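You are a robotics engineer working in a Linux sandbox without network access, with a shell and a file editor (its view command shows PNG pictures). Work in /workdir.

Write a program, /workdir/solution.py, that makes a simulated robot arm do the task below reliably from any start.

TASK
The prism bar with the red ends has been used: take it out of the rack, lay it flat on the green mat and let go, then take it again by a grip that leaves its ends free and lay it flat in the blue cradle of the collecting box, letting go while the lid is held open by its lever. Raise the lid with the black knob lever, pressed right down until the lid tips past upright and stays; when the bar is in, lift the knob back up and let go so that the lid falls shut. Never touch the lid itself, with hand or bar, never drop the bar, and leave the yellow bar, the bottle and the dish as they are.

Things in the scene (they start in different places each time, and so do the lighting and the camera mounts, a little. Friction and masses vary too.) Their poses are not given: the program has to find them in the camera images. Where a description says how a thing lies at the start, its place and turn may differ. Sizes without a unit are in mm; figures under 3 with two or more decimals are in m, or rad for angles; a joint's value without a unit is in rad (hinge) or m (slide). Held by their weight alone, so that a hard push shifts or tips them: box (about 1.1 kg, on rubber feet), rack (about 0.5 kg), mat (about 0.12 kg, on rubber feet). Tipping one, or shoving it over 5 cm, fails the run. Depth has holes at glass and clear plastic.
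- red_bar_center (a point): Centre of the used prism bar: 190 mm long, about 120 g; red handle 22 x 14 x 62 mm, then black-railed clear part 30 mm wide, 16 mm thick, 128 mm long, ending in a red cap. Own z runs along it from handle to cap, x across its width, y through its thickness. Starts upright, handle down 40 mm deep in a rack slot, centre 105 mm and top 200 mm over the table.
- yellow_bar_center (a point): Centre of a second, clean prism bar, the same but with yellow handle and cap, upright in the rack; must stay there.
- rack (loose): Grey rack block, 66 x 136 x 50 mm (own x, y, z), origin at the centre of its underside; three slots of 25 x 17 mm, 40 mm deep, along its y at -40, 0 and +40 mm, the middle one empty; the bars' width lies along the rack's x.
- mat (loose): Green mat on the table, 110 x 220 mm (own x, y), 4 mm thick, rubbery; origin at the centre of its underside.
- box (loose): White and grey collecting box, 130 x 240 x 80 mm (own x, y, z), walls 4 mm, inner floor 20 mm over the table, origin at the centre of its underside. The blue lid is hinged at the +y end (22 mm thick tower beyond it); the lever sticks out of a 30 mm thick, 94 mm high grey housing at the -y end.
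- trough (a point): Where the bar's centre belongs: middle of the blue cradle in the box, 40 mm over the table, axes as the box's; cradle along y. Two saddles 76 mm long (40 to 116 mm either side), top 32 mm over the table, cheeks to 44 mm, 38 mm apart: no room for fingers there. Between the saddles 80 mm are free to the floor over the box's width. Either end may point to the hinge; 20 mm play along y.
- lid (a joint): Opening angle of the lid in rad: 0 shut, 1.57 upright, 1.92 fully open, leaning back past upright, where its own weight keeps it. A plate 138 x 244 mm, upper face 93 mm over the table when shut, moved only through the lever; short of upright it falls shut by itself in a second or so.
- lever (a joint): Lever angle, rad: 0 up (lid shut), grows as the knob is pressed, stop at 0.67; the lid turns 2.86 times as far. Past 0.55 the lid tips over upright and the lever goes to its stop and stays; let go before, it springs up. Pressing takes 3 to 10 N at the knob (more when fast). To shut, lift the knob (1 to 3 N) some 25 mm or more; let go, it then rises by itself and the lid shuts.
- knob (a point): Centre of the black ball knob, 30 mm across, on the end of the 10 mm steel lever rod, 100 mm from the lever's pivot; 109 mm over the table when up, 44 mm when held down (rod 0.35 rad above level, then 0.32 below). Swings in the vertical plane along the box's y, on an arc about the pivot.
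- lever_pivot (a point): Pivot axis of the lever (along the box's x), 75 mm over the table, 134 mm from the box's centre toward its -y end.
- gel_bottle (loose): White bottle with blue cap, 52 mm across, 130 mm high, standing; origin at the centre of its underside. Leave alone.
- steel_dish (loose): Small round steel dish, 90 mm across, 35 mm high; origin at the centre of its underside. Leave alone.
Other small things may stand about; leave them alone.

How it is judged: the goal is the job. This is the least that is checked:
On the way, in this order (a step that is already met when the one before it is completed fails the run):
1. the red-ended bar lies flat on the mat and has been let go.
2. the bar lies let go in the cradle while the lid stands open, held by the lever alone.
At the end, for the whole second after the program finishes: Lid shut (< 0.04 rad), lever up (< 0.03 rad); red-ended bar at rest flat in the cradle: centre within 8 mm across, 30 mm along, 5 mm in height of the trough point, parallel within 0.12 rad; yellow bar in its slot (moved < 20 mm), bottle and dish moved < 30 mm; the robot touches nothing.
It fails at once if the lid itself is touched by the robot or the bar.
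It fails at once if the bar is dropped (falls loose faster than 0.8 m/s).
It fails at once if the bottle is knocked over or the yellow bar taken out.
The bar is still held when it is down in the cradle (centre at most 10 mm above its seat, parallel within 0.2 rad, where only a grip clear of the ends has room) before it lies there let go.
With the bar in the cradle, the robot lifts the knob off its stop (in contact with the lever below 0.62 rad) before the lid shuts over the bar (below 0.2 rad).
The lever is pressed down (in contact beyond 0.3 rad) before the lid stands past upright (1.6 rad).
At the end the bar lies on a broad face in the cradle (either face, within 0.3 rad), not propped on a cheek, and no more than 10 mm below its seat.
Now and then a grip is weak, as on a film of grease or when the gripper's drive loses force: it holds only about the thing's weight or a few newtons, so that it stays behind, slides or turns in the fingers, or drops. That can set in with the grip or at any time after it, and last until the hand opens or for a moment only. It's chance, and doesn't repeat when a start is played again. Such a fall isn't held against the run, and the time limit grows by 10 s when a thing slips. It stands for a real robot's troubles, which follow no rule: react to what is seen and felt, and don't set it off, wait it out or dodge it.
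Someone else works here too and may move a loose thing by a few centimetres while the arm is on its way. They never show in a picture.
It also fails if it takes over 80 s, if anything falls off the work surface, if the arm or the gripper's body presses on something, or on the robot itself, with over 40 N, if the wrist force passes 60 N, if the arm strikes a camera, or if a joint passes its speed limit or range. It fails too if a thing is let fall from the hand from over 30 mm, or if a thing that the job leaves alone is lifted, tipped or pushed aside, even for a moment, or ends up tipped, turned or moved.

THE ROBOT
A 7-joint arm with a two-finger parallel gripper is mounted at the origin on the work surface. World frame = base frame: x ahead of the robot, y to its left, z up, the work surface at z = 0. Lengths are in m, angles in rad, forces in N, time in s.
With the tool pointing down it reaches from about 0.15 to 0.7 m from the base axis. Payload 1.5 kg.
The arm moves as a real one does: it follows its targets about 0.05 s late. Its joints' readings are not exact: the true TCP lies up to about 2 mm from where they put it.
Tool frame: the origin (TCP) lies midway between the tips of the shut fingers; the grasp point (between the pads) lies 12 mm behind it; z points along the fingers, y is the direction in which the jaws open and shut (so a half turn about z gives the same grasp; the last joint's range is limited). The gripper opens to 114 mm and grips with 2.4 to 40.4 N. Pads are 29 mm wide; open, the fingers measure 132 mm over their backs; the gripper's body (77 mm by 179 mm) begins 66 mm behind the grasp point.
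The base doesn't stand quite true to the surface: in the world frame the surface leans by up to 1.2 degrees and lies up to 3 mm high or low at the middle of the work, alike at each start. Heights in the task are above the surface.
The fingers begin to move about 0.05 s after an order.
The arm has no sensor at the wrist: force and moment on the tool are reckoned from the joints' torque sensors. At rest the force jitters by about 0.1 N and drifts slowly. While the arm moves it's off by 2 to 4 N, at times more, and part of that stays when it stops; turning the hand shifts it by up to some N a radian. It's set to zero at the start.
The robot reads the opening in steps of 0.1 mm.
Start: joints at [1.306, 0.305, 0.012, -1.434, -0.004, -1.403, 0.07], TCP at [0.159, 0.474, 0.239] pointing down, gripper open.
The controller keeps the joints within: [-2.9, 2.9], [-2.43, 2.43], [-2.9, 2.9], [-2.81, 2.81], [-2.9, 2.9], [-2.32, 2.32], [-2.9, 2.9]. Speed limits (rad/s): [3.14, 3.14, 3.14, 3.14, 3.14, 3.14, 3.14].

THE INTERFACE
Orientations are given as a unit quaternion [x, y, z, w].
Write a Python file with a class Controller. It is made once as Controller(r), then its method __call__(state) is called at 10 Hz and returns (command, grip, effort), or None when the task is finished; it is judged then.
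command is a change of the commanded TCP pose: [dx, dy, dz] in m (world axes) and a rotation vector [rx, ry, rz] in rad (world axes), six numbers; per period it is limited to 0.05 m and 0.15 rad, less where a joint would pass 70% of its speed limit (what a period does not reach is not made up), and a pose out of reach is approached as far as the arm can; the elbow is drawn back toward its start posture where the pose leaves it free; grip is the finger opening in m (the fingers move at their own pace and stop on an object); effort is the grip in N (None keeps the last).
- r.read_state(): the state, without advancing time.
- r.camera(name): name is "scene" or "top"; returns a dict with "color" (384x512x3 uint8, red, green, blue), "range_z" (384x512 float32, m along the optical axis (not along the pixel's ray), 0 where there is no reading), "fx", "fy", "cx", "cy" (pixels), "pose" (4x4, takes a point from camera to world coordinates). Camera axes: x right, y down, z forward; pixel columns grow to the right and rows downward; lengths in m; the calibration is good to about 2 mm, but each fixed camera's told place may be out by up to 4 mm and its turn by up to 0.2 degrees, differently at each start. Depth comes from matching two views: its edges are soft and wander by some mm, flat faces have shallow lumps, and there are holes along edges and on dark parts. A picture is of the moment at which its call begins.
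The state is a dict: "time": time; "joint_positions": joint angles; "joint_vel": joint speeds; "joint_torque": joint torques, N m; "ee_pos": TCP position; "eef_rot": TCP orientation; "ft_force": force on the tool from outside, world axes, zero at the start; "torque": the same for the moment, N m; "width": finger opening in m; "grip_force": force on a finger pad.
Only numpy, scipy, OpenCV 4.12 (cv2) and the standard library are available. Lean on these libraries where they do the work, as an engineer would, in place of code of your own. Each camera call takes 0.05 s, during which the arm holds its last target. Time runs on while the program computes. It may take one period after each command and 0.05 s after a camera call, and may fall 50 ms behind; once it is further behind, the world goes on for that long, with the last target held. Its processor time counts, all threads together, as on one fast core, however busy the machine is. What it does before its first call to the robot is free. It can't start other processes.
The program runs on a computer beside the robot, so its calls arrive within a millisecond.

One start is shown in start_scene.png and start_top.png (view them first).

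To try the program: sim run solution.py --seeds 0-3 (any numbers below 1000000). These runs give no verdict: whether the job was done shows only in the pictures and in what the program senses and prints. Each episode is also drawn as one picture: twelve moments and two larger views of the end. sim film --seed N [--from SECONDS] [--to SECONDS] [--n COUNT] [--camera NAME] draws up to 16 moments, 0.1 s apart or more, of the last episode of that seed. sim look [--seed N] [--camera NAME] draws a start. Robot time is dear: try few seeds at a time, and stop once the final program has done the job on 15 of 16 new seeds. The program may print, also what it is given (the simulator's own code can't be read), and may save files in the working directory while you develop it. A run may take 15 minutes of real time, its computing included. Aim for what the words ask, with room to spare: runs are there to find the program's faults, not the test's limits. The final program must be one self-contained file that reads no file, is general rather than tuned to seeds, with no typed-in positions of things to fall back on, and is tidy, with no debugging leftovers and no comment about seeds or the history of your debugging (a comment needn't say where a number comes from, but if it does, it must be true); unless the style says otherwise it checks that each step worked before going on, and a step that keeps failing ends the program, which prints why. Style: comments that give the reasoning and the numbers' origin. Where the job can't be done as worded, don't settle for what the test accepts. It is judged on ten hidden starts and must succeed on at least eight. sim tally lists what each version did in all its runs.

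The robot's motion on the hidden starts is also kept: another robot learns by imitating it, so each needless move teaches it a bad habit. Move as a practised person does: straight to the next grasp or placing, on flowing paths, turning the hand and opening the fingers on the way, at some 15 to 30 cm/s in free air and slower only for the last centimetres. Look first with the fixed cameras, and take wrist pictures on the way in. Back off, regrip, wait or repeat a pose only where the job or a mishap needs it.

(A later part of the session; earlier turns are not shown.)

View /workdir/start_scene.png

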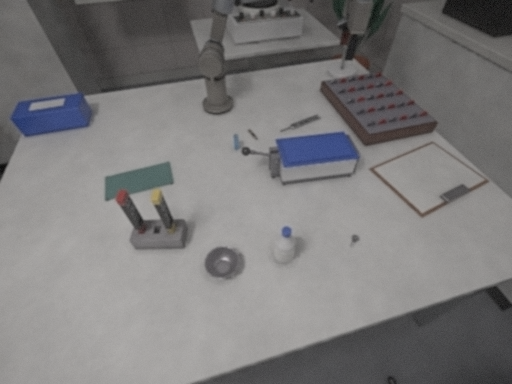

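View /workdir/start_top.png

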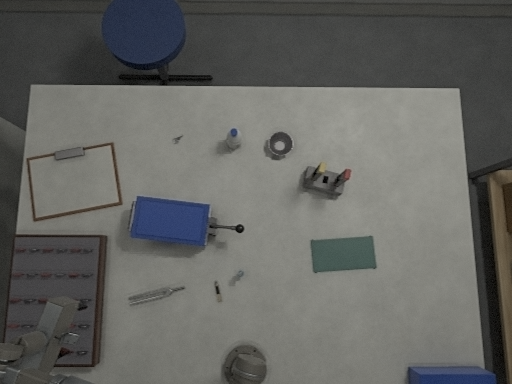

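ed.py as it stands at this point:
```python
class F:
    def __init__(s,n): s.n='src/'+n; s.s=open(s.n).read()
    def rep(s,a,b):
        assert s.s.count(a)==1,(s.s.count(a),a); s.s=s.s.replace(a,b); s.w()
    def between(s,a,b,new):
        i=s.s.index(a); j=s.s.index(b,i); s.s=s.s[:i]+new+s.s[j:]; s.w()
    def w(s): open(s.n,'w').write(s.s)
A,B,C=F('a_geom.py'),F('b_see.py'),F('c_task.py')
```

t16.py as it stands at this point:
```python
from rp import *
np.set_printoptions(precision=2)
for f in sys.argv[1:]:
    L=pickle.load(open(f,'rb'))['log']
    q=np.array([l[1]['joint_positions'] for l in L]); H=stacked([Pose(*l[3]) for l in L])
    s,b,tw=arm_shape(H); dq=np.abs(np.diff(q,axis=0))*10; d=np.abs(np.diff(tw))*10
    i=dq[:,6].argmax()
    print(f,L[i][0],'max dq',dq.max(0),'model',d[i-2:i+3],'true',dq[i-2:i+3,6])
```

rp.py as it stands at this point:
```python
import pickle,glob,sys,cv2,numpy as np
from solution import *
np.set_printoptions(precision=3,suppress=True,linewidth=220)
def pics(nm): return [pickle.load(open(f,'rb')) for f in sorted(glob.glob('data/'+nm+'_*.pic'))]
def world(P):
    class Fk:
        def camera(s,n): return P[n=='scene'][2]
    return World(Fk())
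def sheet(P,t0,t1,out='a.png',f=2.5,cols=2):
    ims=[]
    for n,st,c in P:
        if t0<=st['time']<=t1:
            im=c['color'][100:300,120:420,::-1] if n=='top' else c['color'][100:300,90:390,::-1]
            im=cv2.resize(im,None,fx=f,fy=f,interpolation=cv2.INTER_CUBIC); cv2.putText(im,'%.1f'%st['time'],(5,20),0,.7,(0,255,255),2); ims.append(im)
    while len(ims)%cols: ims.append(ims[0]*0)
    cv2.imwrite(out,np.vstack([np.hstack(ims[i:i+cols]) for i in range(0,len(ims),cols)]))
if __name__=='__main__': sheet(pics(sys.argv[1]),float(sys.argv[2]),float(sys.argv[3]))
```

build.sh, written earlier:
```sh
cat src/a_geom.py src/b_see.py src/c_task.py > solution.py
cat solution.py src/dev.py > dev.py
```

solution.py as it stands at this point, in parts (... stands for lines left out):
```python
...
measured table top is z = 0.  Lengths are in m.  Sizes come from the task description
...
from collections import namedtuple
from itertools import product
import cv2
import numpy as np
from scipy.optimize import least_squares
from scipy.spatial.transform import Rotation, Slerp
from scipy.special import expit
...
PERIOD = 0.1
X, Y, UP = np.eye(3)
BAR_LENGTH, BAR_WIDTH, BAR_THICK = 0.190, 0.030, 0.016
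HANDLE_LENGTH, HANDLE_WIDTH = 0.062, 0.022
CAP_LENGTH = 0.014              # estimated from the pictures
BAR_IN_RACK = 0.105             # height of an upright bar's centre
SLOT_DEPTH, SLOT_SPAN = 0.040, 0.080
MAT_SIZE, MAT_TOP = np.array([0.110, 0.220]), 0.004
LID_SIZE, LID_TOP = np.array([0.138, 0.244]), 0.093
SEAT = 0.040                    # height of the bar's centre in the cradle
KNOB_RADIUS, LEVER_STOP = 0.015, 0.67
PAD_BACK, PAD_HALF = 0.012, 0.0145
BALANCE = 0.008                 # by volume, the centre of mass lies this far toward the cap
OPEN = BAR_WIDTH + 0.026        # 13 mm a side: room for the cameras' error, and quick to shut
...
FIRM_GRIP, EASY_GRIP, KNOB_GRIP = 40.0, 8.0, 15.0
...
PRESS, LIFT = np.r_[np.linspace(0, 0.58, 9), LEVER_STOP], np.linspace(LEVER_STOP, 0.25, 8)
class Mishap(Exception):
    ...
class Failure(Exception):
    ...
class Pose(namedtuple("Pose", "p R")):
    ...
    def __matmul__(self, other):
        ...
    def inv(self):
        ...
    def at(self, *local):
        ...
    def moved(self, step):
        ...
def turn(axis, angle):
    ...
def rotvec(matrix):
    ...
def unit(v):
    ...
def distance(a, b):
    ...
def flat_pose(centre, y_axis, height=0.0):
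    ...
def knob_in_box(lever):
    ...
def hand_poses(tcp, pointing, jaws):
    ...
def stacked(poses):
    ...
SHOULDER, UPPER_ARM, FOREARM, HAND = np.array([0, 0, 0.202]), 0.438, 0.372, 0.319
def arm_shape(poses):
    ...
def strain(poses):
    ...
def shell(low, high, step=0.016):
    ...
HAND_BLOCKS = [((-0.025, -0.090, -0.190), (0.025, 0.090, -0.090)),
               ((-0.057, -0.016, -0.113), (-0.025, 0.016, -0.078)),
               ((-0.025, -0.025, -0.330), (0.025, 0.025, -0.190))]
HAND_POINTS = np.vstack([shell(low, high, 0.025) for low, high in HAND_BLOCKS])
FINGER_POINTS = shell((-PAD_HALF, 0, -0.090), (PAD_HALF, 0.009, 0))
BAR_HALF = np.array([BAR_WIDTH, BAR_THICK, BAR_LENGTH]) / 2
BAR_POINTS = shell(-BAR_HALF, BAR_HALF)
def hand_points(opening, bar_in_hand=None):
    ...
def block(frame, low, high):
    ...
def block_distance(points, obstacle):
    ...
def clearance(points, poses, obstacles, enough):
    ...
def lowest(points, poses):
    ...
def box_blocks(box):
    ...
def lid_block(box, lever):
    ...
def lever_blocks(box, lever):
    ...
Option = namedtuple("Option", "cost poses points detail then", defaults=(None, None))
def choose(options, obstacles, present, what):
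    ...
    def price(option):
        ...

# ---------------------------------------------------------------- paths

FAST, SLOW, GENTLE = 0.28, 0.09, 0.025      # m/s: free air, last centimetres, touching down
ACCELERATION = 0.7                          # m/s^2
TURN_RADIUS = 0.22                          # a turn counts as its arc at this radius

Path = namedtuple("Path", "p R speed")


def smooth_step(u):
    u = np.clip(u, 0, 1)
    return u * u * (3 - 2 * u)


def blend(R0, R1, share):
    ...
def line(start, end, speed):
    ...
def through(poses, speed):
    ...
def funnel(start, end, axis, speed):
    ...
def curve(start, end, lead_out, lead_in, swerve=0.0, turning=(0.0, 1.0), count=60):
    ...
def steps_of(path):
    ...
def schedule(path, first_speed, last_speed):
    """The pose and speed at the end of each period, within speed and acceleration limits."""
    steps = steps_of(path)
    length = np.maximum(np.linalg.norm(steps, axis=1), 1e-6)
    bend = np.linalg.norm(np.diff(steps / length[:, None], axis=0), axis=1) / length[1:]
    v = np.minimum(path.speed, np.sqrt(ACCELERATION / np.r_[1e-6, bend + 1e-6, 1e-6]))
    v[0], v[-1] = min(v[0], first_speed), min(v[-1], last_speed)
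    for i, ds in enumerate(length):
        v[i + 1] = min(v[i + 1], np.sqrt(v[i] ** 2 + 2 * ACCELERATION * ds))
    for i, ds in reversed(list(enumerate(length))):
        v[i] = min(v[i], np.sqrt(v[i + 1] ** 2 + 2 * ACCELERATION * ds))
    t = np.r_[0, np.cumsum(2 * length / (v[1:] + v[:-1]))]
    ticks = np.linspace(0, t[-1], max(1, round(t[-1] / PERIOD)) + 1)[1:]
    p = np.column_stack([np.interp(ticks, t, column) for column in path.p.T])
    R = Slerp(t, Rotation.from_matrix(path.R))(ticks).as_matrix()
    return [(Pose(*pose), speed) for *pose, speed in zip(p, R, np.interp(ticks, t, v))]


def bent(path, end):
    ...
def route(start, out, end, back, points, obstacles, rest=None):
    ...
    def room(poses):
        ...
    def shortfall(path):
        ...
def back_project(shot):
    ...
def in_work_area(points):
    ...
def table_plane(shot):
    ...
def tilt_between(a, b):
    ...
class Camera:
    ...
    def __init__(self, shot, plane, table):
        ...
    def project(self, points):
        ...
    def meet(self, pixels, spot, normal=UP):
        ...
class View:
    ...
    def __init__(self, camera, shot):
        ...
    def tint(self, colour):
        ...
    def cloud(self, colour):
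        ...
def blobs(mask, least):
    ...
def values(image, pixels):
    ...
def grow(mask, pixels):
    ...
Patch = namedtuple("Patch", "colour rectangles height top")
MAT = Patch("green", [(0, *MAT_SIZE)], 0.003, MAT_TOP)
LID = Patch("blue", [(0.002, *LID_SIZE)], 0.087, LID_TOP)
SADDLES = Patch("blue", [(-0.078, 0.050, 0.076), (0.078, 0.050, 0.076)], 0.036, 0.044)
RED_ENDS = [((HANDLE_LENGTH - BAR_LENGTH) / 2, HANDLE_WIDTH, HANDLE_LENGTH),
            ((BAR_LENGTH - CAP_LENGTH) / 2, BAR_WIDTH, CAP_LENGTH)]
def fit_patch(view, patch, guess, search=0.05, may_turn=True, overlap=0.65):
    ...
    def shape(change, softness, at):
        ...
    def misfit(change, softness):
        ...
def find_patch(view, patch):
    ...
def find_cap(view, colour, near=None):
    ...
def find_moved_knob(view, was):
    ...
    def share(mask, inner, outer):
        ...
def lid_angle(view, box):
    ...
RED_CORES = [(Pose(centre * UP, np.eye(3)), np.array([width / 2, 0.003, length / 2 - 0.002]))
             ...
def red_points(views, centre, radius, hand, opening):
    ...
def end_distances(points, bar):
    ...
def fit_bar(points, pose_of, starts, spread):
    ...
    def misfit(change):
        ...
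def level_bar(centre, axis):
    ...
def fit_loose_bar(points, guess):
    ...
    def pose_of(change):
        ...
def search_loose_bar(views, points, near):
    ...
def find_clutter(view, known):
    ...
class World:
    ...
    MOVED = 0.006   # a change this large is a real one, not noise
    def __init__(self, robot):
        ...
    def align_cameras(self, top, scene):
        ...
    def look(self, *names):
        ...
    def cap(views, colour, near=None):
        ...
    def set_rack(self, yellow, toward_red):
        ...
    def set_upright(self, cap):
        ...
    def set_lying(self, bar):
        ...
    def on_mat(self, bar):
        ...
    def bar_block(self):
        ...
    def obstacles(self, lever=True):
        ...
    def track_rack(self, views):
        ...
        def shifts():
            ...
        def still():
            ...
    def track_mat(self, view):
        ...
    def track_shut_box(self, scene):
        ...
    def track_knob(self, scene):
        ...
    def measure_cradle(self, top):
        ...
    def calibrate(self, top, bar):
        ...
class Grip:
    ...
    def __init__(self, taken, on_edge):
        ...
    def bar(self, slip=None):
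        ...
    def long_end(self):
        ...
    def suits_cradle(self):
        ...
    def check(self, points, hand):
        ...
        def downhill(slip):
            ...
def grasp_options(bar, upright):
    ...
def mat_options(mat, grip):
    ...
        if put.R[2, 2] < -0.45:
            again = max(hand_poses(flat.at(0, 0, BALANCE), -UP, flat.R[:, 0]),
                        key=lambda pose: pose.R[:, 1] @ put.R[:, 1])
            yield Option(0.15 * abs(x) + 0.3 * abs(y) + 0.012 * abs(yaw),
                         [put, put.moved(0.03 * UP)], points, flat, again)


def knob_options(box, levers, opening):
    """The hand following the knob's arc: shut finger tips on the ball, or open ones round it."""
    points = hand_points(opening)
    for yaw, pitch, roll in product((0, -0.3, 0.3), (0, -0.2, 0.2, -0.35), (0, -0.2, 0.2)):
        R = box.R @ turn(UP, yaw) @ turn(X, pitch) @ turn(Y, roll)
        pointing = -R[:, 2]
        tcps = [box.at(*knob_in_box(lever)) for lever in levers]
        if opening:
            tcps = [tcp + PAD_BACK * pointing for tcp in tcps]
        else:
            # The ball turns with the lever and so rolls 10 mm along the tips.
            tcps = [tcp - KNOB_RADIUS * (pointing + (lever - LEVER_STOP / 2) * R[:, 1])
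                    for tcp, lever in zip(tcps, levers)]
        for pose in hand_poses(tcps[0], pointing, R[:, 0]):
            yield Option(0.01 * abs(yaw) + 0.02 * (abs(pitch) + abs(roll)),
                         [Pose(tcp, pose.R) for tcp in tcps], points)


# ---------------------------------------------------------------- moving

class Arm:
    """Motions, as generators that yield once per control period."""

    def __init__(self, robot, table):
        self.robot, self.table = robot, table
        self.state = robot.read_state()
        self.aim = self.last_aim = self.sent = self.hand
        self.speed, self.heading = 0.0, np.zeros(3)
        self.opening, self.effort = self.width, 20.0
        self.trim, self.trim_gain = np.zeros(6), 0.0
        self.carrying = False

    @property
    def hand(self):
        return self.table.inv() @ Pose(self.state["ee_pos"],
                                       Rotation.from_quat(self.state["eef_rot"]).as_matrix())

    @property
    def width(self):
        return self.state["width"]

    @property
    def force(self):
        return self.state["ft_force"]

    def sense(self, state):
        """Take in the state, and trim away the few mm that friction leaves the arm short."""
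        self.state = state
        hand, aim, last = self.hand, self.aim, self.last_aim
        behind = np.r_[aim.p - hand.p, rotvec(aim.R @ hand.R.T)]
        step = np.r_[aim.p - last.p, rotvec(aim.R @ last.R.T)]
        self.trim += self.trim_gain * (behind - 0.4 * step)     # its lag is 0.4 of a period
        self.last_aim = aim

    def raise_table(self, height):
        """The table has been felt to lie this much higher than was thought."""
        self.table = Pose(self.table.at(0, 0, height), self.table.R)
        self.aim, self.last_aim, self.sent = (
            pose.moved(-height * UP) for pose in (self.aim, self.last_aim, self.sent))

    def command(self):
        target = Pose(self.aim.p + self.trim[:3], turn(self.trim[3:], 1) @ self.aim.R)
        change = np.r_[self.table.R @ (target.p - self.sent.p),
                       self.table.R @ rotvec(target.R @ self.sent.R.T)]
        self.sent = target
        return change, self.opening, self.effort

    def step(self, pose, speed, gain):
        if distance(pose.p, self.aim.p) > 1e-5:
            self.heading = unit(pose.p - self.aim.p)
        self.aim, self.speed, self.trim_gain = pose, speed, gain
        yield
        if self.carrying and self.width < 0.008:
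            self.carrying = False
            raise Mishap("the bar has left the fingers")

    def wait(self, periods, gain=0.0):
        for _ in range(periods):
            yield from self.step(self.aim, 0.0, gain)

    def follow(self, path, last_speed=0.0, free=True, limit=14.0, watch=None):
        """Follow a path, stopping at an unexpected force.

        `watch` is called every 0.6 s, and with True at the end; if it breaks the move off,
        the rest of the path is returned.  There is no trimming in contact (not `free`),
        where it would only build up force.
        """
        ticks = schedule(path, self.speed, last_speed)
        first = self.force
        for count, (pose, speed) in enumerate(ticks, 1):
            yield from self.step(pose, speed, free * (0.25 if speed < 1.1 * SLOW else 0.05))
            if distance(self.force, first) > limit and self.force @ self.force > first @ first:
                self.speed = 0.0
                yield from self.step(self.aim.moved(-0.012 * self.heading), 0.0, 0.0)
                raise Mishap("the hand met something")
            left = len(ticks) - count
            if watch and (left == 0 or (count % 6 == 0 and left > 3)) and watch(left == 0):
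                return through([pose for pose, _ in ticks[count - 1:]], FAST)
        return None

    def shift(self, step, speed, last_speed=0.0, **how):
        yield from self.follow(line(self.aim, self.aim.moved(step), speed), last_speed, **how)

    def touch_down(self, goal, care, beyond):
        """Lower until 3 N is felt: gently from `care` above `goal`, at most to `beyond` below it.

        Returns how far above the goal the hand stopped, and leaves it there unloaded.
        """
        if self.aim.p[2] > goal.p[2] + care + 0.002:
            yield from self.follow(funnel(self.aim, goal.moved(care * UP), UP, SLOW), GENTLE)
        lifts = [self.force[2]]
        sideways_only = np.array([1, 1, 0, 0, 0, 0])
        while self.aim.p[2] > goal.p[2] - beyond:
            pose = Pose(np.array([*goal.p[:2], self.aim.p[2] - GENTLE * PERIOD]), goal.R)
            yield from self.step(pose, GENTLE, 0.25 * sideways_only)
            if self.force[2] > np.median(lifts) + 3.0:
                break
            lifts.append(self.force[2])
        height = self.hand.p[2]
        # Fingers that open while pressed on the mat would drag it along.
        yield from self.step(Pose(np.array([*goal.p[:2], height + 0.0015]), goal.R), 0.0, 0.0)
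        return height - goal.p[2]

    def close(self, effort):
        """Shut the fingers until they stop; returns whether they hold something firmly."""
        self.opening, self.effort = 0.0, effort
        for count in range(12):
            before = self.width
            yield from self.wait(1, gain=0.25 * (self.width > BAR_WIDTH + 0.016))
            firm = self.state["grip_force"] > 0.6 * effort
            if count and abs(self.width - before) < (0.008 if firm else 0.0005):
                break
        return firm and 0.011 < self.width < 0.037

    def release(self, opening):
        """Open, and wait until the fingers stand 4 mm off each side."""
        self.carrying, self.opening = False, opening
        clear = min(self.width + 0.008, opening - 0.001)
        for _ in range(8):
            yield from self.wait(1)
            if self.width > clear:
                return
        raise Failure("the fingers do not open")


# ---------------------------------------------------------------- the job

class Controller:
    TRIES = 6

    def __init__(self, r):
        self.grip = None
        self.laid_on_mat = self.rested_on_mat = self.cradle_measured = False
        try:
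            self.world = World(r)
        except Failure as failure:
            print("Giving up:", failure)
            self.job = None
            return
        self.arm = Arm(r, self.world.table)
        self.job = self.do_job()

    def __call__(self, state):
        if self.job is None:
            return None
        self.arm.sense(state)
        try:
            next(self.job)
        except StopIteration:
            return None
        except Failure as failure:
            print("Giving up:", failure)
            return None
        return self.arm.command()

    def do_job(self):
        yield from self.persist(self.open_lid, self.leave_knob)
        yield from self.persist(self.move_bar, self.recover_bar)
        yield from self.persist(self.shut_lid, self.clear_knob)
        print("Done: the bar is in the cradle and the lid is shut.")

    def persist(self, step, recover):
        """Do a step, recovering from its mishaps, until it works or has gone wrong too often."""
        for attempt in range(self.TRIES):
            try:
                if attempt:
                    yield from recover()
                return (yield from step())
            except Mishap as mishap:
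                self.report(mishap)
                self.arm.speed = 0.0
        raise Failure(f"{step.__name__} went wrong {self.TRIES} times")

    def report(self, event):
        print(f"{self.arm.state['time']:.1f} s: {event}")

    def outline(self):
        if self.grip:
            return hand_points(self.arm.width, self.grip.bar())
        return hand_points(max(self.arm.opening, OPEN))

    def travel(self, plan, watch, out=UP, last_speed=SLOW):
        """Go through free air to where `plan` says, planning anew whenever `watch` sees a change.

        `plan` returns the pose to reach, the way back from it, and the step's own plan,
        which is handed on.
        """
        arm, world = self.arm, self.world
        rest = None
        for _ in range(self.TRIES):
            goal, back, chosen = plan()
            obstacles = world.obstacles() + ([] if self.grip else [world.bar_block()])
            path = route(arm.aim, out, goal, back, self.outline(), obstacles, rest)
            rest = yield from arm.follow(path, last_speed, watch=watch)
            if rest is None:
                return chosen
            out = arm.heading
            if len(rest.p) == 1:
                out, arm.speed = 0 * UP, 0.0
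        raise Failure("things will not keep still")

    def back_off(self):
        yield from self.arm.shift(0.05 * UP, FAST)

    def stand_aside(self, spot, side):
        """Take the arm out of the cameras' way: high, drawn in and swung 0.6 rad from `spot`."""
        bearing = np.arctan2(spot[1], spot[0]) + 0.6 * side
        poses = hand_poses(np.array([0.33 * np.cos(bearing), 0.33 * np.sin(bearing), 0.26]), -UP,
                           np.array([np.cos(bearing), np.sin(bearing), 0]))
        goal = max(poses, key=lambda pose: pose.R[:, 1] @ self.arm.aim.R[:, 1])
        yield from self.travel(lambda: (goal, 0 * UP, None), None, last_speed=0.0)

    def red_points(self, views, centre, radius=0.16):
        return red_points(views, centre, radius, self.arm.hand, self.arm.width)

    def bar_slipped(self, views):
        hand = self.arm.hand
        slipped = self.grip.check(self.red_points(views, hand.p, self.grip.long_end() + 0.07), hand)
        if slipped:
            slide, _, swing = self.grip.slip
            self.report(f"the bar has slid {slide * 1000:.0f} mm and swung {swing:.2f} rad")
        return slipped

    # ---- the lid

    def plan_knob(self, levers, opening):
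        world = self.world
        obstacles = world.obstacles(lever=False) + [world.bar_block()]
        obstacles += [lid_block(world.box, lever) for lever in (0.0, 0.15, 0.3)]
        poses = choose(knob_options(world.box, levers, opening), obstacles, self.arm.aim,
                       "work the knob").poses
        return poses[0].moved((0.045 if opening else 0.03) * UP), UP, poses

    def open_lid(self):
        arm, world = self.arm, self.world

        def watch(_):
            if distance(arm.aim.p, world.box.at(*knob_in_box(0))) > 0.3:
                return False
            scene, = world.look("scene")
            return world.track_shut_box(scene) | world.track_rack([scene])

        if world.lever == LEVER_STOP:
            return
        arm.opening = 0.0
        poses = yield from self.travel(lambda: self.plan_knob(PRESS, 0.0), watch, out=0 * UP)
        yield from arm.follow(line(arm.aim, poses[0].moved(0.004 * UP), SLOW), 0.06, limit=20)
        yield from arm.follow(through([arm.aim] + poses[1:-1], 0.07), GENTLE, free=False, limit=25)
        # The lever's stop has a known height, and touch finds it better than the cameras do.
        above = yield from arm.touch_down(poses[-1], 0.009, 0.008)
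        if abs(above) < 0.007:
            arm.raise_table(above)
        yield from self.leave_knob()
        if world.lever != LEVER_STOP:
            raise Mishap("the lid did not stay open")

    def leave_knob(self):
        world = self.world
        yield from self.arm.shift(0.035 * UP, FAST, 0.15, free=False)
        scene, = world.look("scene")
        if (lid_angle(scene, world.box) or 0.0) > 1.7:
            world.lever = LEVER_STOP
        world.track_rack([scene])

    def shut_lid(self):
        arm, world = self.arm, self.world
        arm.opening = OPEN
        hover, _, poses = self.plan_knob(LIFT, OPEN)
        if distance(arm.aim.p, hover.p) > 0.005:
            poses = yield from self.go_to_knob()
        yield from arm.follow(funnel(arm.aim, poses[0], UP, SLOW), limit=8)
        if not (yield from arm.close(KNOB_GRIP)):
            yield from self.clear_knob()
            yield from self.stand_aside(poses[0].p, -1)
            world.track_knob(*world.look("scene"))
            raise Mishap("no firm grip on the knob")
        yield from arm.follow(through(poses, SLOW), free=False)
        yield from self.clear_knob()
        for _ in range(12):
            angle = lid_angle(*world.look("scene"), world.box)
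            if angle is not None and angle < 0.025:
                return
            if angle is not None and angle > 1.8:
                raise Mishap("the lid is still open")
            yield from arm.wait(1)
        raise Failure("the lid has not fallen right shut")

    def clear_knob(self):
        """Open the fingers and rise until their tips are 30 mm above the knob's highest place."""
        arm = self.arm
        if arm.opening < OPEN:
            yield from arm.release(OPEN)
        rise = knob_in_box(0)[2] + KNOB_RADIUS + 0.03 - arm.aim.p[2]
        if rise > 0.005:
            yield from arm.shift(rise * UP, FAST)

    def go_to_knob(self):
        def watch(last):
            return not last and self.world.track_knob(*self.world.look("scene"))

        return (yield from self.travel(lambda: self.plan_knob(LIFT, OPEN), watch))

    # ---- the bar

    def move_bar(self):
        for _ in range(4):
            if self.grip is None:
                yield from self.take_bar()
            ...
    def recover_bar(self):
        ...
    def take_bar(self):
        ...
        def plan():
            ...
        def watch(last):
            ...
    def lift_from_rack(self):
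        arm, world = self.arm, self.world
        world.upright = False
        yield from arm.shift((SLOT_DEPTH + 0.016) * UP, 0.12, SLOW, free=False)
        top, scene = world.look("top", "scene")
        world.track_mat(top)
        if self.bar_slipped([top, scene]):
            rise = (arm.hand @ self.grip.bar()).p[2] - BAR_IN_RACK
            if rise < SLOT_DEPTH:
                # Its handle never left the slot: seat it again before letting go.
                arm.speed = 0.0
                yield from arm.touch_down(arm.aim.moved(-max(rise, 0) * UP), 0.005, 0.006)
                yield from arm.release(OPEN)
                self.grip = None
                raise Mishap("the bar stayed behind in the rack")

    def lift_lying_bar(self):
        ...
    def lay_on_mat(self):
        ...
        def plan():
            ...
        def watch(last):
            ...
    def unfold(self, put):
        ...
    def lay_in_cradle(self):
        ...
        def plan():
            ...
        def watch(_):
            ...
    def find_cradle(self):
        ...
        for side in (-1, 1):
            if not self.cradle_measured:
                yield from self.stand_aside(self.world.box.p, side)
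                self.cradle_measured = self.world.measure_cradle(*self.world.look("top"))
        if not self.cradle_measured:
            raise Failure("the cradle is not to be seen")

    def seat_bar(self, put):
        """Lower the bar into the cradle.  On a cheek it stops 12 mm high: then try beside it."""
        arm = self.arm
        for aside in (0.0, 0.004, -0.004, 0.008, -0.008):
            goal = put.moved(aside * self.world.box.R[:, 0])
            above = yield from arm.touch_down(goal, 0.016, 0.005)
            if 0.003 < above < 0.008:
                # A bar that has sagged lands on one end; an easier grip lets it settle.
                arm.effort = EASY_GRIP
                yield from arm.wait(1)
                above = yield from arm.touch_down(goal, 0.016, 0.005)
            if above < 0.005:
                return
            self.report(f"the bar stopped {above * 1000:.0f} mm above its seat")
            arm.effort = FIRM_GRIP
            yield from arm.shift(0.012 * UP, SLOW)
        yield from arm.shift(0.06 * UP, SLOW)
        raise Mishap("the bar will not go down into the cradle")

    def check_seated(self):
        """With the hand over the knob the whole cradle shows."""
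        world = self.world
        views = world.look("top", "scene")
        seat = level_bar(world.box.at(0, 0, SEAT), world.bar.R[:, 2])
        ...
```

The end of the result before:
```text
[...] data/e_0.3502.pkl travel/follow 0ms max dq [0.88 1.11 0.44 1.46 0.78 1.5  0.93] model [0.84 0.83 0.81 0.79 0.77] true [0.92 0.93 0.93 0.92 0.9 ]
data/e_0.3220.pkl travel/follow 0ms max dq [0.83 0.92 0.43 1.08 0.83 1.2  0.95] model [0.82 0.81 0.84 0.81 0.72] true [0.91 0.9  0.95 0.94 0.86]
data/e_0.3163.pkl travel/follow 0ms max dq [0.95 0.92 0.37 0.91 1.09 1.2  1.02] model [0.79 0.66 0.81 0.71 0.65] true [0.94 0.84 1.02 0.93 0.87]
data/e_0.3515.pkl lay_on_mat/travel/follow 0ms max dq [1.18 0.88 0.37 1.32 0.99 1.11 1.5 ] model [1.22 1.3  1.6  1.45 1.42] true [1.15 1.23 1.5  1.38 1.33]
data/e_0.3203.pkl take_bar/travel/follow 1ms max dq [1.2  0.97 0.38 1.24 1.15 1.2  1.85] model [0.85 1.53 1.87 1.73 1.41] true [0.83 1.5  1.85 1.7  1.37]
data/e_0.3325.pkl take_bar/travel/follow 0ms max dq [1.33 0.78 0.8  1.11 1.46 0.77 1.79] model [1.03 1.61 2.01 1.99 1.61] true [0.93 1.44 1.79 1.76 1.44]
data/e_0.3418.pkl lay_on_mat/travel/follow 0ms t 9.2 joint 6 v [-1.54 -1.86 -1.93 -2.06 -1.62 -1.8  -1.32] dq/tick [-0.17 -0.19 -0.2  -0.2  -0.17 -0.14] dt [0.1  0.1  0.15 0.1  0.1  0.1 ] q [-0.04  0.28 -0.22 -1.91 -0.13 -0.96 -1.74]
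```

```bash
cd /workdir && python3 - <<'E'
from ed import *
A.rep('''    v[0], v[-1] = min''','''    spin = np.abs(np.diff(arm_shape(path)[2])) / length
    v[1:] = np.minimum(v[1:], SPIN / (spin + 1e-6))
    v[0], v[-1] = min''')
A.rep('''
Path = namedtuple''','''SPIN = 1.3      # rad/s for the last joint, which overshoots by up to 1 after a picture's pause

Path = namedtuple''')
E
sh build.sh; sed -n '/^FAST, SLOW/,/^Path/p' solution.py; sim run dev.py --seeds 100,29 | grep -v drawn; python3 t16.py $(ls -t data/e_*.pkl | head -2)
```

```text
FAST, SLOW, GENTLE = 0.28, 0.09, 0.025      # m/s: free air, last centimetres, touching down
ACCELERATION = 0.7                          # m/s^2
TURN_RADIUS = 0.22                          # a turn counts as its arc at this radius
SPIN = 1.3      # rad/s for the last joint, which overshoots by up to 1 after a picture's pause

Path = namedtuple("Path", "p R speed")
seed 100: ran (22.87 s, 0.07 s of it while the program computed)
  peaks (forces smoothed over 0.04 s; joint_speed as a share of its limit): {'wrist_N': 7.91, 'joint_speed': 0.58}
  printed:
    /workdir/data/e_0.3418
    touch +0.5
    table +0.5
    touch -3.8
    touch +0.4
    Done: the bar is in the cradle and the lid is shut.
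seed 29: ran (24.83 s, 0.08 s of it while the program computed)
  peaks (forces smoothed over 0.04 s; joint_speed as a share of its limit): {'wrist_N': 12.29, 'joint_speed': 0.55}
  printed:
    /workdir/data/e_0.3486
    touch -1.5
    table -1.5
    touch +2.2
    touch -0.6
    Done: the bar is in the cradle and the lid is shut.
2 run
data/e_0.3486.pkl take_bar/travel/follow 0ms max dq [0.91 0.69 0.74 0.9  1.46 1.08 1.61] model [0.16 0.76 1.24 1.29 1.3 ] true [0.22 1.06 1.61 1.53 1.42]
data/e_0.3418.pkl lay_on_mat/travel/follow 17ms max dq [1.04 0.76 0.38 0.74 0.98 1.05 1.38] model [1.37 1.33 1.37 1.35 1.29] true [1.36 1.34 1.38 1.37 1.31]
```

```bash
cd /workdir && md5sum solution.py; sim run solution.py --seeds 200-207 2>&1
```

```text
17c9cb0d75da9c2c731f8f2092cf67dd  solution.py
seed 200: ran (23.37 s, 0.07 s of it while the program computed)
  peaks (forces smoothed over 0.04 s; joint_speed as a share of its limit): {'wrist_N': 9.51, 'joint_speed': 0.63}
  printed:
    Done: the bar is in the cradle and the lid is shut.
seed 201: ran (24.91 s, 0.21 s of it while the program computed)
  peaks (forces smoothed over 0.04 s; joint_speed as a share of its limit): {'wrist_N': 13.91, 'joint_speed': 0.47}
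  printed:
    Done: the bar is in the cradle and the lid is shut.
seed 202: ran (23.28 s, 0.08 s of it while the program computed)
  peaks (forces smoothed over 0.04 s; joint_speed as a share of its limit): {'wrist_N': 9.2, 'joint_speed': 0.55}
  printed:
    Done: the bar is in the cradle and the lid is shut.
seed 203: ran (23.42 s, 0.07 s of it while the program computed)
  peaks (forces smoothed over 0.04 s; joint_speed as a share of its limit): {'wrist_N': 8.28, 'joint_speed': 0.49}; upsets: ['mat was moved 23 mm at 9.7 s']
  printed:
    Done: the bar is in the cradle and the lid is shut.
seed 204: ran (19.91 s, 0.06 s of it while the program computed)
  peaks (forces smoothed over 0.04 s; joint_speed as a share of its limit): {'wrist_N': 15.93, 'joint_speed': 0.52}
  printed:
    Giving up: no room or reach to work the knob
seed 205: ran (23.81 s, 0.06 s of it while the program computed)
  peaks (forces smoothed over 0.04 s; joint_speed as a share of its limit): {'wrist_N': 8.82, 'joint_speed': 0.47}; upsets: ['mat was moved 21 mm at 3.3 s']
  printed:
    Done: the bar is in the cradle and the lid is shut.
seed 206: ran (36.75 s, 0.05 s of it while the program computed)
  peaks (forces smoothed over 0.04 s; joint_speed as a share of its limit): {'wrist_N': 17.45, 'joint_speed': 0.51}; upsets: ['mat was moved 22 mm at 9.4 s']
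  printed:
    17.4 s: the bar stopped 5 mm above its seat
    18.4 s: the bar stopped 17 mm above its seat
    19.9 s: the bar stopped 5 mm above its seat
    20.8 s: the bar stopped 17 mm above its seat
    21.8 s: the bar stopped 17 mm above its seat
    22.9 s: the bar will not go down into the cradle
    Done: the bar is in the cradle and the lid is shut.
seed 207: ran (26.76 s, 0.06 s of it while the program computed)
  peaks (forces smoothed over 0.04 s; joint_speed as a share of its limit): {'wrist_N': 7.8, 'joint_speed': 0.44}; upsets: ['mat was moved 16 mm at 6.2 s']
  printed:
    14.0 s: the bar has left the fingers
    Done: the bar is in the cradle and the lid is shut.
seed 200 drawn, picture: /workdir/pics/film_94_200.png
seed 201 drawn, picture: /workdir/pics/film_94_201.png
seed 202 drawn, picture: /workdir/pics/film_94_202.png
seed 203 drawn, picture: /workdir/pics/film_94_203.png
seed 204 drawn, picture: /workdir/pics/film_94_204.png
seed 205 drawn, picture: /workdir/pics/film_94_205.png
seed 206 drawn, picture: /workdir/pics/film_94_206.png
seed 207 drawn, picture: /workdir/pics/film_94_207.png
8 run
```

```bash
cd /workdir && sim run dev.py --seeds 204,206 2>&1 | grep -v drawn
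```

View /workdir/pics/film_94_204.png

View /workdir/pics/film_94_207.png

```text
seed 204: ran (20.02 s, 0.07 s of it while the program computed)
  peaks (forces smoothed over 0.04 s; joint_speed as a share of its limit): {'wrist_N': 16.05, 'joint_speed': 0.52}
  printed:
    /workdir/data/e_0.3208
    touch +4.2
    table +4.2
    touch +2.7
    touch -1.2
    Giving up: no room or reach to work the knob
seed 206: ran (23.07 s, 0.07 s of it while the program computed)
  peaks (forces smoothed over 0.04 s; joint_speed as a share of its limit): {'wrist_N': 8.21, 'joint_speed': 0.48}; upsets: ['mat was moved 22 mm at 9.5 s']
  printed:
    /workdir/data/e_0.3377
    touch +3.3
    table +3.3
    touch +0.9
    touch -0.2
    Done: the bar is in the cradle and the lid is shut.
2 run
```

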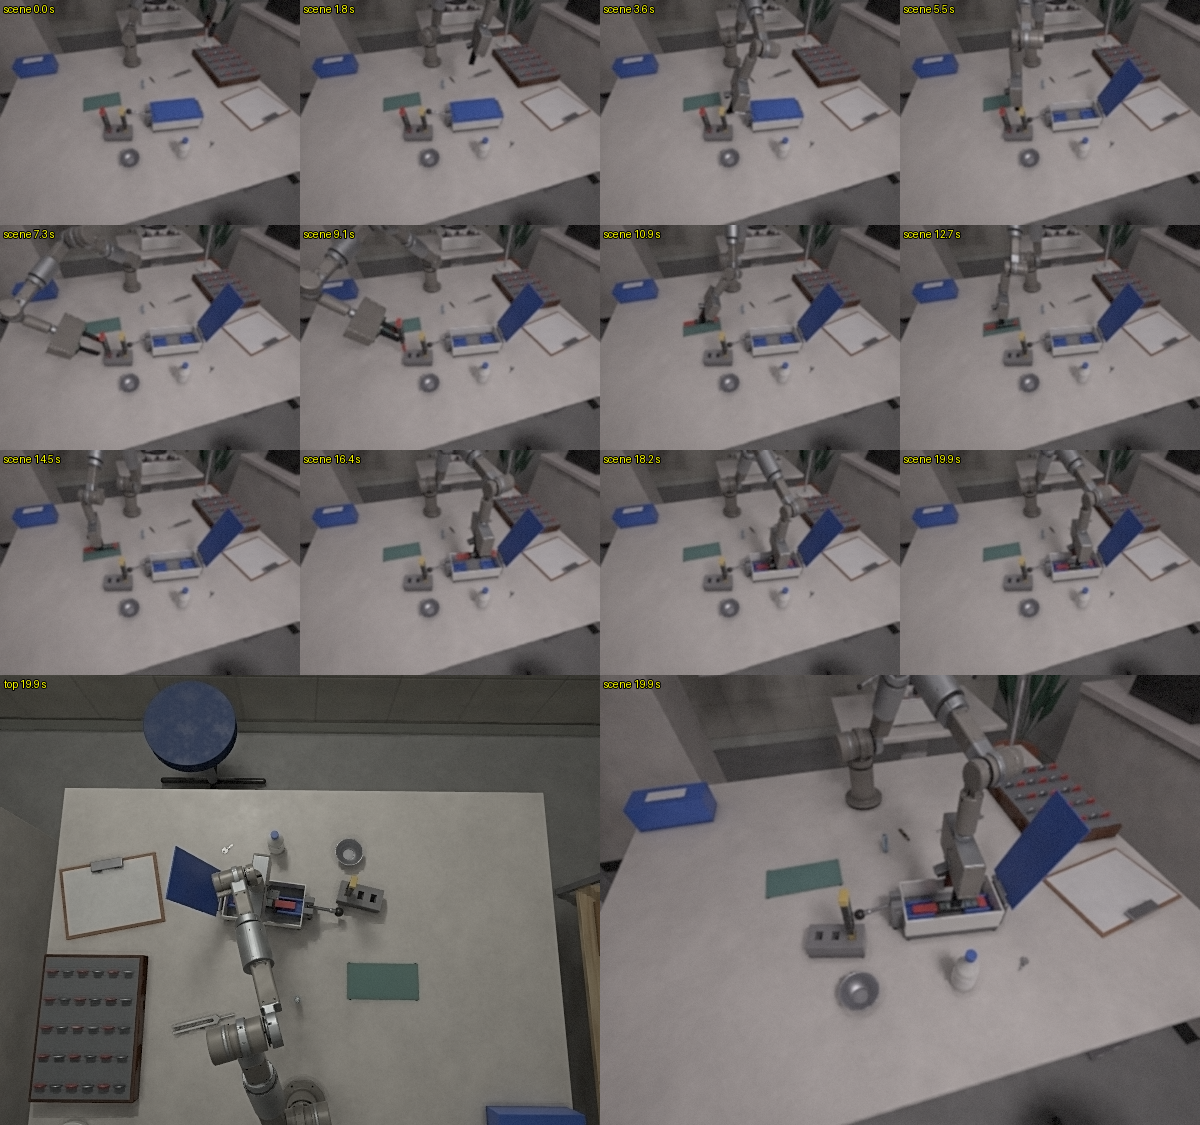

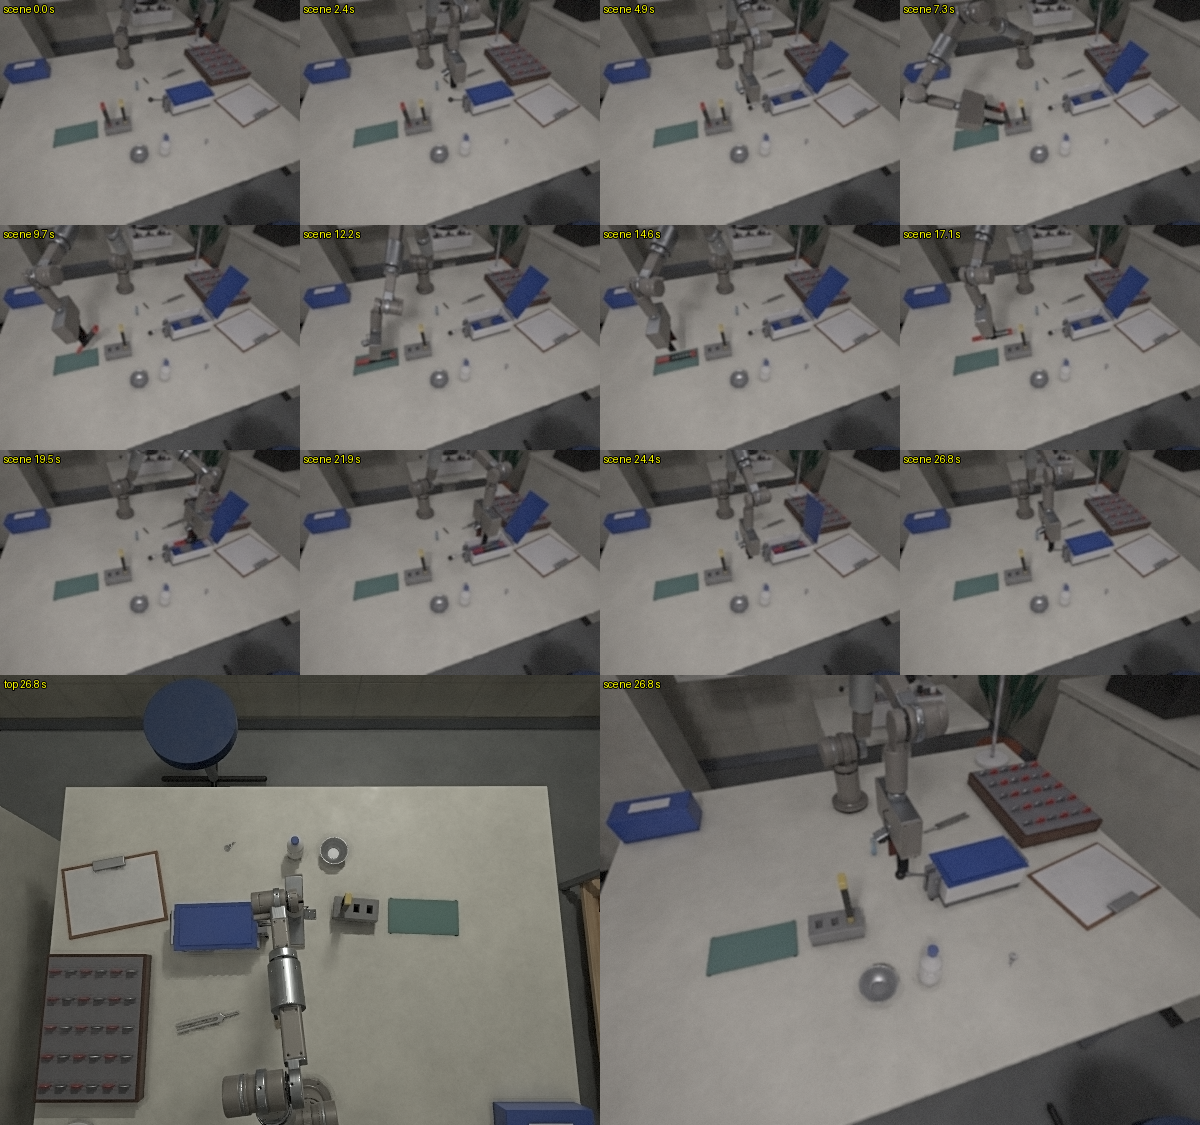

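```bash
cd /workdir && cat t9.py; cat > t17.py <<'E'
from rp import *
for f in sys.argv[1:]:
    W=world(pics(f[5:-4])); k=W.box.at(*knob_in_box(LEVER_STOP)); ob=W.obstacles()
    print(f,'rack %.0f yellow %.0f clutter %.0f'%tuple(1e3*x for x in (block_distance(k,ob[0]),block_distance(k,ob[1]),min(block_distance(k,c) for c in W.clutter))),'rack in box',(W.box.inv()@W.rack).p[:2]*1e3)
E
python3 t17.py $(ls -t data/e_*.pkl)
```

```text
from t5 import *
import copy,sys
D=load(); rng=np.random.default_rng(int(sys.argv[1])); U=rng.uniform; n=0; fails=0
def fp(x,y,a): return Pose(np.array([x,y,0.]),turn(UP,a))
def gap(p,lo,hi,q,lo2,hi2): return block_distance(shell(np.r_[lo,0],np.r_[hi,.001],.005)@p.R.T+p.p,block(q,np.r_[lo2,0],np.r_[hi2,.1])).min()
c0=Controller(Fake(D[0])); w=c0.world; start=c0.arm.aim
import re
while n<100:
    box=fp(U(.46,.67),U(.07,.29),U(-.23,.23)); rack=fp(U(.47,.67),U(-.38,-.14),U(-.58,.58)+np.pi*rng.integers(2)); mat=fp(U(.32,.51),U(-.39,-.15),U(-.15,.15))
    BX=((-.065,-.15),(.065,.14));KN=((-.015,-.245),(.015,-.1));RK=((-.033,-.068),(.033,.068));MT=((-.055,-.11),(.055,.11))
    if min(gap(rack,*RK,box,*BX),gap(rack,*RK,box,*KN),gap(rack,*RK,mat,*MT))<.025 or gap(mat,*MT,box,*BX)<.02 or gap(mat,*MT,box,*KN)<.005: continue
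    n+=1; w.box,w.rack,w.mat,w.lever,w.clutter=box,rack,mat,0.,[]; w.set_upright(rack.at(0,.04,0)); c0.arm.aim=start
    try:
        o=chain(c0); cl=[int(x) for x in re.findall(r'clr (\d+)',o)]+[int(x) for x in re.findall(r'\((\d+),\(',o)]; st=[int(x) for x in re.findall(r'\),(\d+)\)',o)]
        if min(cl)<9 or 'NOSUIT' in o or max(st)>12 or 'turn 3' in o or 'turn 2' in o: print(o,'red',w.rack.at(0,.04,0)[:2])
    except Failure as f: fails+=1; print('FAIL',f,box.at(*knob_in_box(0))[:2],rack.p[:2],rack.R[:2,1],mat.p[:2])
print(fails,n)
data/e_0.3377.pkl rack 192 yellow 212 clutter 214 rack in box [  56.247 -482.638]
data/e_0.3208.pkl rack 33 yellow 51 clutter 155 rack in box [  58.928 -290.033]
data/e_0.3486.pkl rack 177 yellow 203 clutter 136 rack in box [  73.71  -470.003]
data/e_0.3418.pkl rack 36 yellow 136 clutter 172 rack in box [  -2.409 -333.124]
data/e_0.3540.pkl rack 203 yellow 305 clutter 73 rack in box [-134.497 -469.511]
data/e_0.3416.pkl rack 127 yellow 152 clutter 206 rack in box [ 135.844 -364.22 ]
data/e_0.3401.pkl rack 265 yellow 366 clutter 124 rack in box [ 246.799 -459.82 ]
data/e_0.3408.pkl rack 68 yellow 154 clutter 131 rack in box [ -66.98  -348.559]
data/e_0.3225.pkl rack 159 yellow 261 clutter 170 rack in box [  81.144 -447.422]
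data/e_0.3443.pkl rack 140 yellow 160 clutter 143 rack in box [  70.74  -424.444]
data/e_0.3421.pkl rack 222 yellow 305 clutter 207 rack in box [  54.451 -515.647]
data/e_0.3214.pkl rack 192 yellow 292 clutter 152 rack in box [ -56.079 -482.888]
data/e_0.3170.pkl rack 87 yellow 114 clutter 179 rack in box [  90.806 -363.413]
data/e_0.3502.pkl rack 115 yellow 137 clutter 184 rack in box [ 105.188 -360.733]
data/e_0.3220.pkl rack 299 yellow 326 clutter 135 rack in box [ 210.145 -536.762]
data/e_0.3163.pkl rack 105 yellow 130 clutter 173 rack in box [ 167.967 -252.374]
data/e_0.3515.pkl rack 226 yellow 287 clutter 155 rack in box [ 208.869 -420.058]
data/e_0.3203.pkl rack 64 yellow 89 clutter 245 rack in box [  90.186 -264.904]
data/e_0.3325.pkl rack 83 yellow 109 clutter 137 rack in box [  63.686 -367.907]
data/e_0.3455.pkl rack 227 yellow 254 clutter 120 rack in box [ 227.912 -426.302]
data/e_0.3520.pkl rack 226 yellow 328 clutter 211 rack in box [  88.742 -516.511]
data/e_0.3160.pkl rack 86 yellow 110 clutter 120 rack in box [ -38.453 -371.723]
data/e_0.3552.pkl rack 131 yellow 153 clutter 84 rack in box [-139.598 -352.82 ]
data/e_0.3230.pkl rack 202 yellow 289 clutter 190 rack in box [ 185.706 -429.564]
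data/e_0.3224.pkl rack 209 yellow 310 clutter 194 rack in box [ 135.878 -473.641]
data/e_0.3558.pkl rack 119 yellow 145 clutter 180 rack in box [ 180.594 -285.387]
data/e_0.3242.pkl rack 216 yellow 318 clutter 169 rack in box [ 179.21  -454.112]
data/e_0.3307.pkl rack 81 yellow 101 clutter 102 rack in box [  40.629 -372.368]
data/e_0.3217.pkl rack 210 yellow 236 clutter 196 rack in box [ 125.15  -483.657]
data/e_0.3396.pkl rack 280 yellow 306 clutter 178 rack in box [ 165.056 -543.881]
data/e_0.3353.pkl rack 57 yellow 83 clutter 101 rack in box [ -91.547 -324.842]
data/e_0.3494.pkl rack 204 yellow 225 clutter 164 rack in box [  37.751 -501.284]
```

```bash
cd /workdir && cat t5.py; python3 - <<'E'
from ed import *
C.between('def knob_options(','# ---------------------------------------------------------------- moving','''def hand_attitudes(box, leans):
    """A cost and a rotation of the box's axes: upright, or leaning away from a close neighbour.

    Turned by more than 0.5 rad, a finger would meet the lever's rod.
    """
    tilts = [0 * X] + [lean * np.array([np.cos(a), np.sin(a), 0])
                       for lean in leans for a in np.arange(8) * np.pi / 4]
    for yaw, tilt in product((0, -0.25, 0.25, -0.5, 0.5), tilts):
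        yield 0.01 * abs(yaw) + 0.025 * np.linalg.norm(tilt), box.R @ turn(tilt, 1) @ turn(UP, yaw)


def press_options(box):
    """Shut finger tips on top of the ball: a pose above it, then along its arc."""
    points = hand_points(0.0)
    knobs = np.array([box.at(*knob_in_box(lever)) for lever in PRESS])
    for cost, R in hand_attitudes(box, (0.2, 0.4)):
        # The ball turns with the lever and so rolls 10 mm along the tips.
        tcps = knobs + KNOB_RADIUS * (R[:, 2] - np.outer(PRESS - LEVER_STOP / 2, R[:, 1]))
        for _, hand in hand_poses(None, -R[:, 2], R[:, 0]):
            yield Option(cost, [Pose(tcp, hand) for tcp in (tcps[0] + 0.03 * UP, *tcps)], points)


def lift_options(box):
    """Open fingers round the ball: a pose backed off from it, its arc, and backed off again."""
    outlines = {opening: hand_points(opening) for opening in (OPEN, 0.044)}
    knobs = np.array([box.at(*knob_in_box(lever)) for lever in LIFT])
    for cost, R in hand_attitudes(box, (0.2, 0.4, 0.6)):
        tcps = knobs - PAD_BACK * R[:, 2]
        tcps = (tcps[0] + 0.045 * R[:, 2], *tcps, tcps[-1] + 0.08 * R[:, 2])
        for (_, hand), opening in product(hand_poses(None, -R[:, 2], R[:, 0]), outlines):
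            yield Option(cost + 0.7 * (OPEN - opening), [Pose(tcp, hand) for tcp in tcps],
                         outlines[opening], opening)


''')
C.between('    def plan_knob(','    def open_lid','''    def choose_for_knob(self, options):
        """The hand must also keep clear of the lid wherever that is in its swing."""
        world = self.world
        obstacles = world.obstacles(lever=False) + [world.bar_block()]
        obstacles += [lid_block(world.box, lever) for lever in (0.0, 0.15, 0.3)]
        return choose(options, obstacles, self.arm.aim, "work the knob")

''')
C.rep('''        arm, world = self.arm, self.world

        def watch(_):
            if distance(arm.aim.p, world.box''','''        arm, world = self.arm, self.world

        def plan():
            hover, *arc = self.choose_for_knob(press_options(world.box)).poses
            return hover, UP, arc

        def watch(_):
            if distance(arm.aim.p, world.box''')
C.rep('self.travel(lambda: self.plan_knob(PRESS, 0.0), watch, out=0 * UP)','self.travel(plan, watch, out=0 * UP)')
C.between('    def shut_lid(self):','''        for _ in range(12):
            angle''','''    def go_to_knob(self, out=UP):
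        def plan():
            chosen = self.choose_for_knob(lift_options(self.world.box))
            self.arm.opening = chosen.detail
            return chosen.poses[0], -chosen.poses[0].R[:, 2], chosen

        def watch(last):
            return not last and self.world.track_knob(*self.world.look("scene"))

        self.lift = yield from self.travel(plan, watch, out)

    def shut_lid(self):
        arm, world = self.arm, self.world
        _, *arc, _ = self.lift.poses
        yield from arm.follow(funnel(arm.aim, arc[0], arc[0].R[:, 2], SLOW), limit=8)
        if not (yield from arm.close(KNOB_GRIP)):
            raise Mishap("no firm grip on the knob")
        yield from arm.follow(through(arc, SLOW), free=False)
        yield from self.clear_knob()
''')
C.between('    def clear_knob(self):','    # ---- the bar','''    def clear_knob(self):
        """Let go, and back out to where the knob cannot reach the fingers as it rises."""
        arm = self.arm
        if arm.opening < self.lift.detail:
            yield from arm.release(self.lift.detail)
        clear = self.lift.poses[-1]
        if distance(arm.aim.p, clear.p) > 0.005:
            yield from arm.follow(line(arm.aim, clear, FAST))

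    def return_to_knob(self):
        yield from self.clear_knob()
        self.world.track_knob(*self.world.look("scene"))
        yield from self.go_to_knob(out=0 * UP)

''')
C.rep('self.persist(self.shut_lid, self.clear_knob)','self.persist(self.shut_lid, self.return_to_knob)')
C.rep('        self.grip = None\n        self.laid_on_mat','        self.grip = self.lift = None\n        self.laid_on_mat')
C.between('''    def seat_bar''','''        yield from arm.shift(0.06 * UP, SLOW)
        raise''','''    def seat_bar(self, put):
        """Lower the bar into the cradle; if it stops on a cheek, 12 mm high, try beside that."""
        arm = self.arm
        cheek = 0.012
        for aside in (0.0, 0.004, -0.004, 0.008, -0.008):
            goal = put.moved(aside * self.world.box.R[:, 0])
            above = yield from arm.touch_down(goal, 0.016, 0.005)
            # A bar that has sunk in the fingers meets seat and cheeks alike early.
            if above < max(0.008, cheek - 0.008):
                if above > 0.003:
                    # One that has sagged lands on an end; an easier grip lets it settle.
                    arm.effort = EASY_GRIP
                    yield from arm.wait(1)
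                    yield from arm.touch_down(goal, 0.016, 0.005)
                return
            self.report(f"the bar stopped {above * 1000:.0f} mm above its seat")
            cheek = max(cheek, min(above, 0.020))
            yield from arm.shift(0.012 * UP, SLOW)
''')
E
sh build.sh
```

```text
# offline: perception + planning on the saved starts, no robot
from load import load
import solution as S, numpy as np, time
from solution import *
np.set_printoptions(precision=3,suppress=True,linewidth=220)
class Fake:
    def __init__(s,d): s.d=d
    def camera(s,n): return s.d[n+'0']
    def read_state(s): return s.d['state']
def chain(c,verbose=True):
    w,a=c.world,c.arm; o=''; T=[]; rooms=[]
    def go(goal,back,out,pts,ob):
        t=time.time(); p=route(a.aim,out,goal,back,pts,ob); T.append(time.time()-t)
        rooms.append((round(1e3*clearance(pts,p,ob,.04).min()),round(np.linalg.norm(np.diff(p.p,axis=0),axis=1).sum()/distance(a.aim.p,goal.p),1),round(1e3*strain(p))))
    hov,_,ps=c.plan_knob(np.linspace(0,.64,10),0.); go(hov,UP,0*UP,hand_points(OPEN),w.obstacles()+[w.bar_block()]); o+='knobtilt %.2f'%np.arccos(-hov.R[2,2])
    a.aim=ps[-1].moved(.035*UP); w.lever=.67
    t=time.time(); ch=choose(grasp_options(w.bar,True),w.obstacles(),a.aim,'grasp'); T.append(time.time()-t); g,h,_=ch.poses
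    o+=' grasp c%.3f clr %.0f'%(ch.cost,1e3*clearance(ch.points,stacked(ch.poses),w.obstacles(),.04).min())
    go(h,-g.R[:,2],UP,hand_points(.062),w.obstacles()+[w.bar_block()])
    grip=Grip(g.inv()@w.bar,False); a.aim=g.moved(.056*UP)
    t=time.time(); ch=choose(mat_options(w.mat,grip),w.obstacles(),a.aim,'mat'); T.append(time.time()-t)
    o+=' mat c%.3f clr %.0f turn %.1f'%(ch.cost,1e3*clearance(ch.points,stacked(ch.poses),w.obstacles(),.04).min(),np.linalg.norm(rotvec(ch.poses[0].R@g.R.T)))
    go(ch.poses[1],UP,UP,hand_points(.03,grip.bar()),w.obstacles()); a.aim=ch.poses[0]; w.set_lying(ch.detail)
    t=time.time(); ch=choose(grasp_options(w.bar,False),w.obstacles(),a.aim,'regrasp'); T.append(time.time()-t); g,h,_=ch.poses; o+=' re c%.3f'%ch.cost
    go(h,UP,UP,hand_points(OPEN),w.obstacles()+[w.bar_block()])
    grip=Grip(g.inv()@w.bar,False); a.aim=g.moved(.02*UP); o+='' if grip.suits_cradle() else ' NOSUIT'
    seat=level_bar(w.box.at(0,0,SEAT),w.box.R[:,1]*np.sign(w.box.R[:,1]@w.bar.R[:,2])); put=seat@grip.bar().inv()
    go(put.moved(.075*UP),UP,UP,hand_points(.03,grip.bar()),w.obstacles()); a.aim=put.moved(.045*UP); w.set_lying(seat)
    o+=' bottle %.0f'%(1e3*clearance(hand_points(OPEN),stacked([put]),w.clutter,.04).min())
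    hov,_,ps=c.plan_knob(np.linspace(.67,.25,8),OPEN); go(hov,UP,UP,hand_points(OPEN),w.obstacles()+[w.bar_block()])
    return o+' '+str(rooms).replace('np.float64','').replace(' ','')+' '+str([round(t*1e3) for t in T])
if __name__=='__main__':
  D=load()
  for i in sorted(D):
    t=time.time(); c=Controller(Fake(D[i])); t=time.time()-t
    try: print(i,'%.2f'%t,len(c.world.clutter),chain(c))
    except Failure as f: print(i,'FAIL',f)
```

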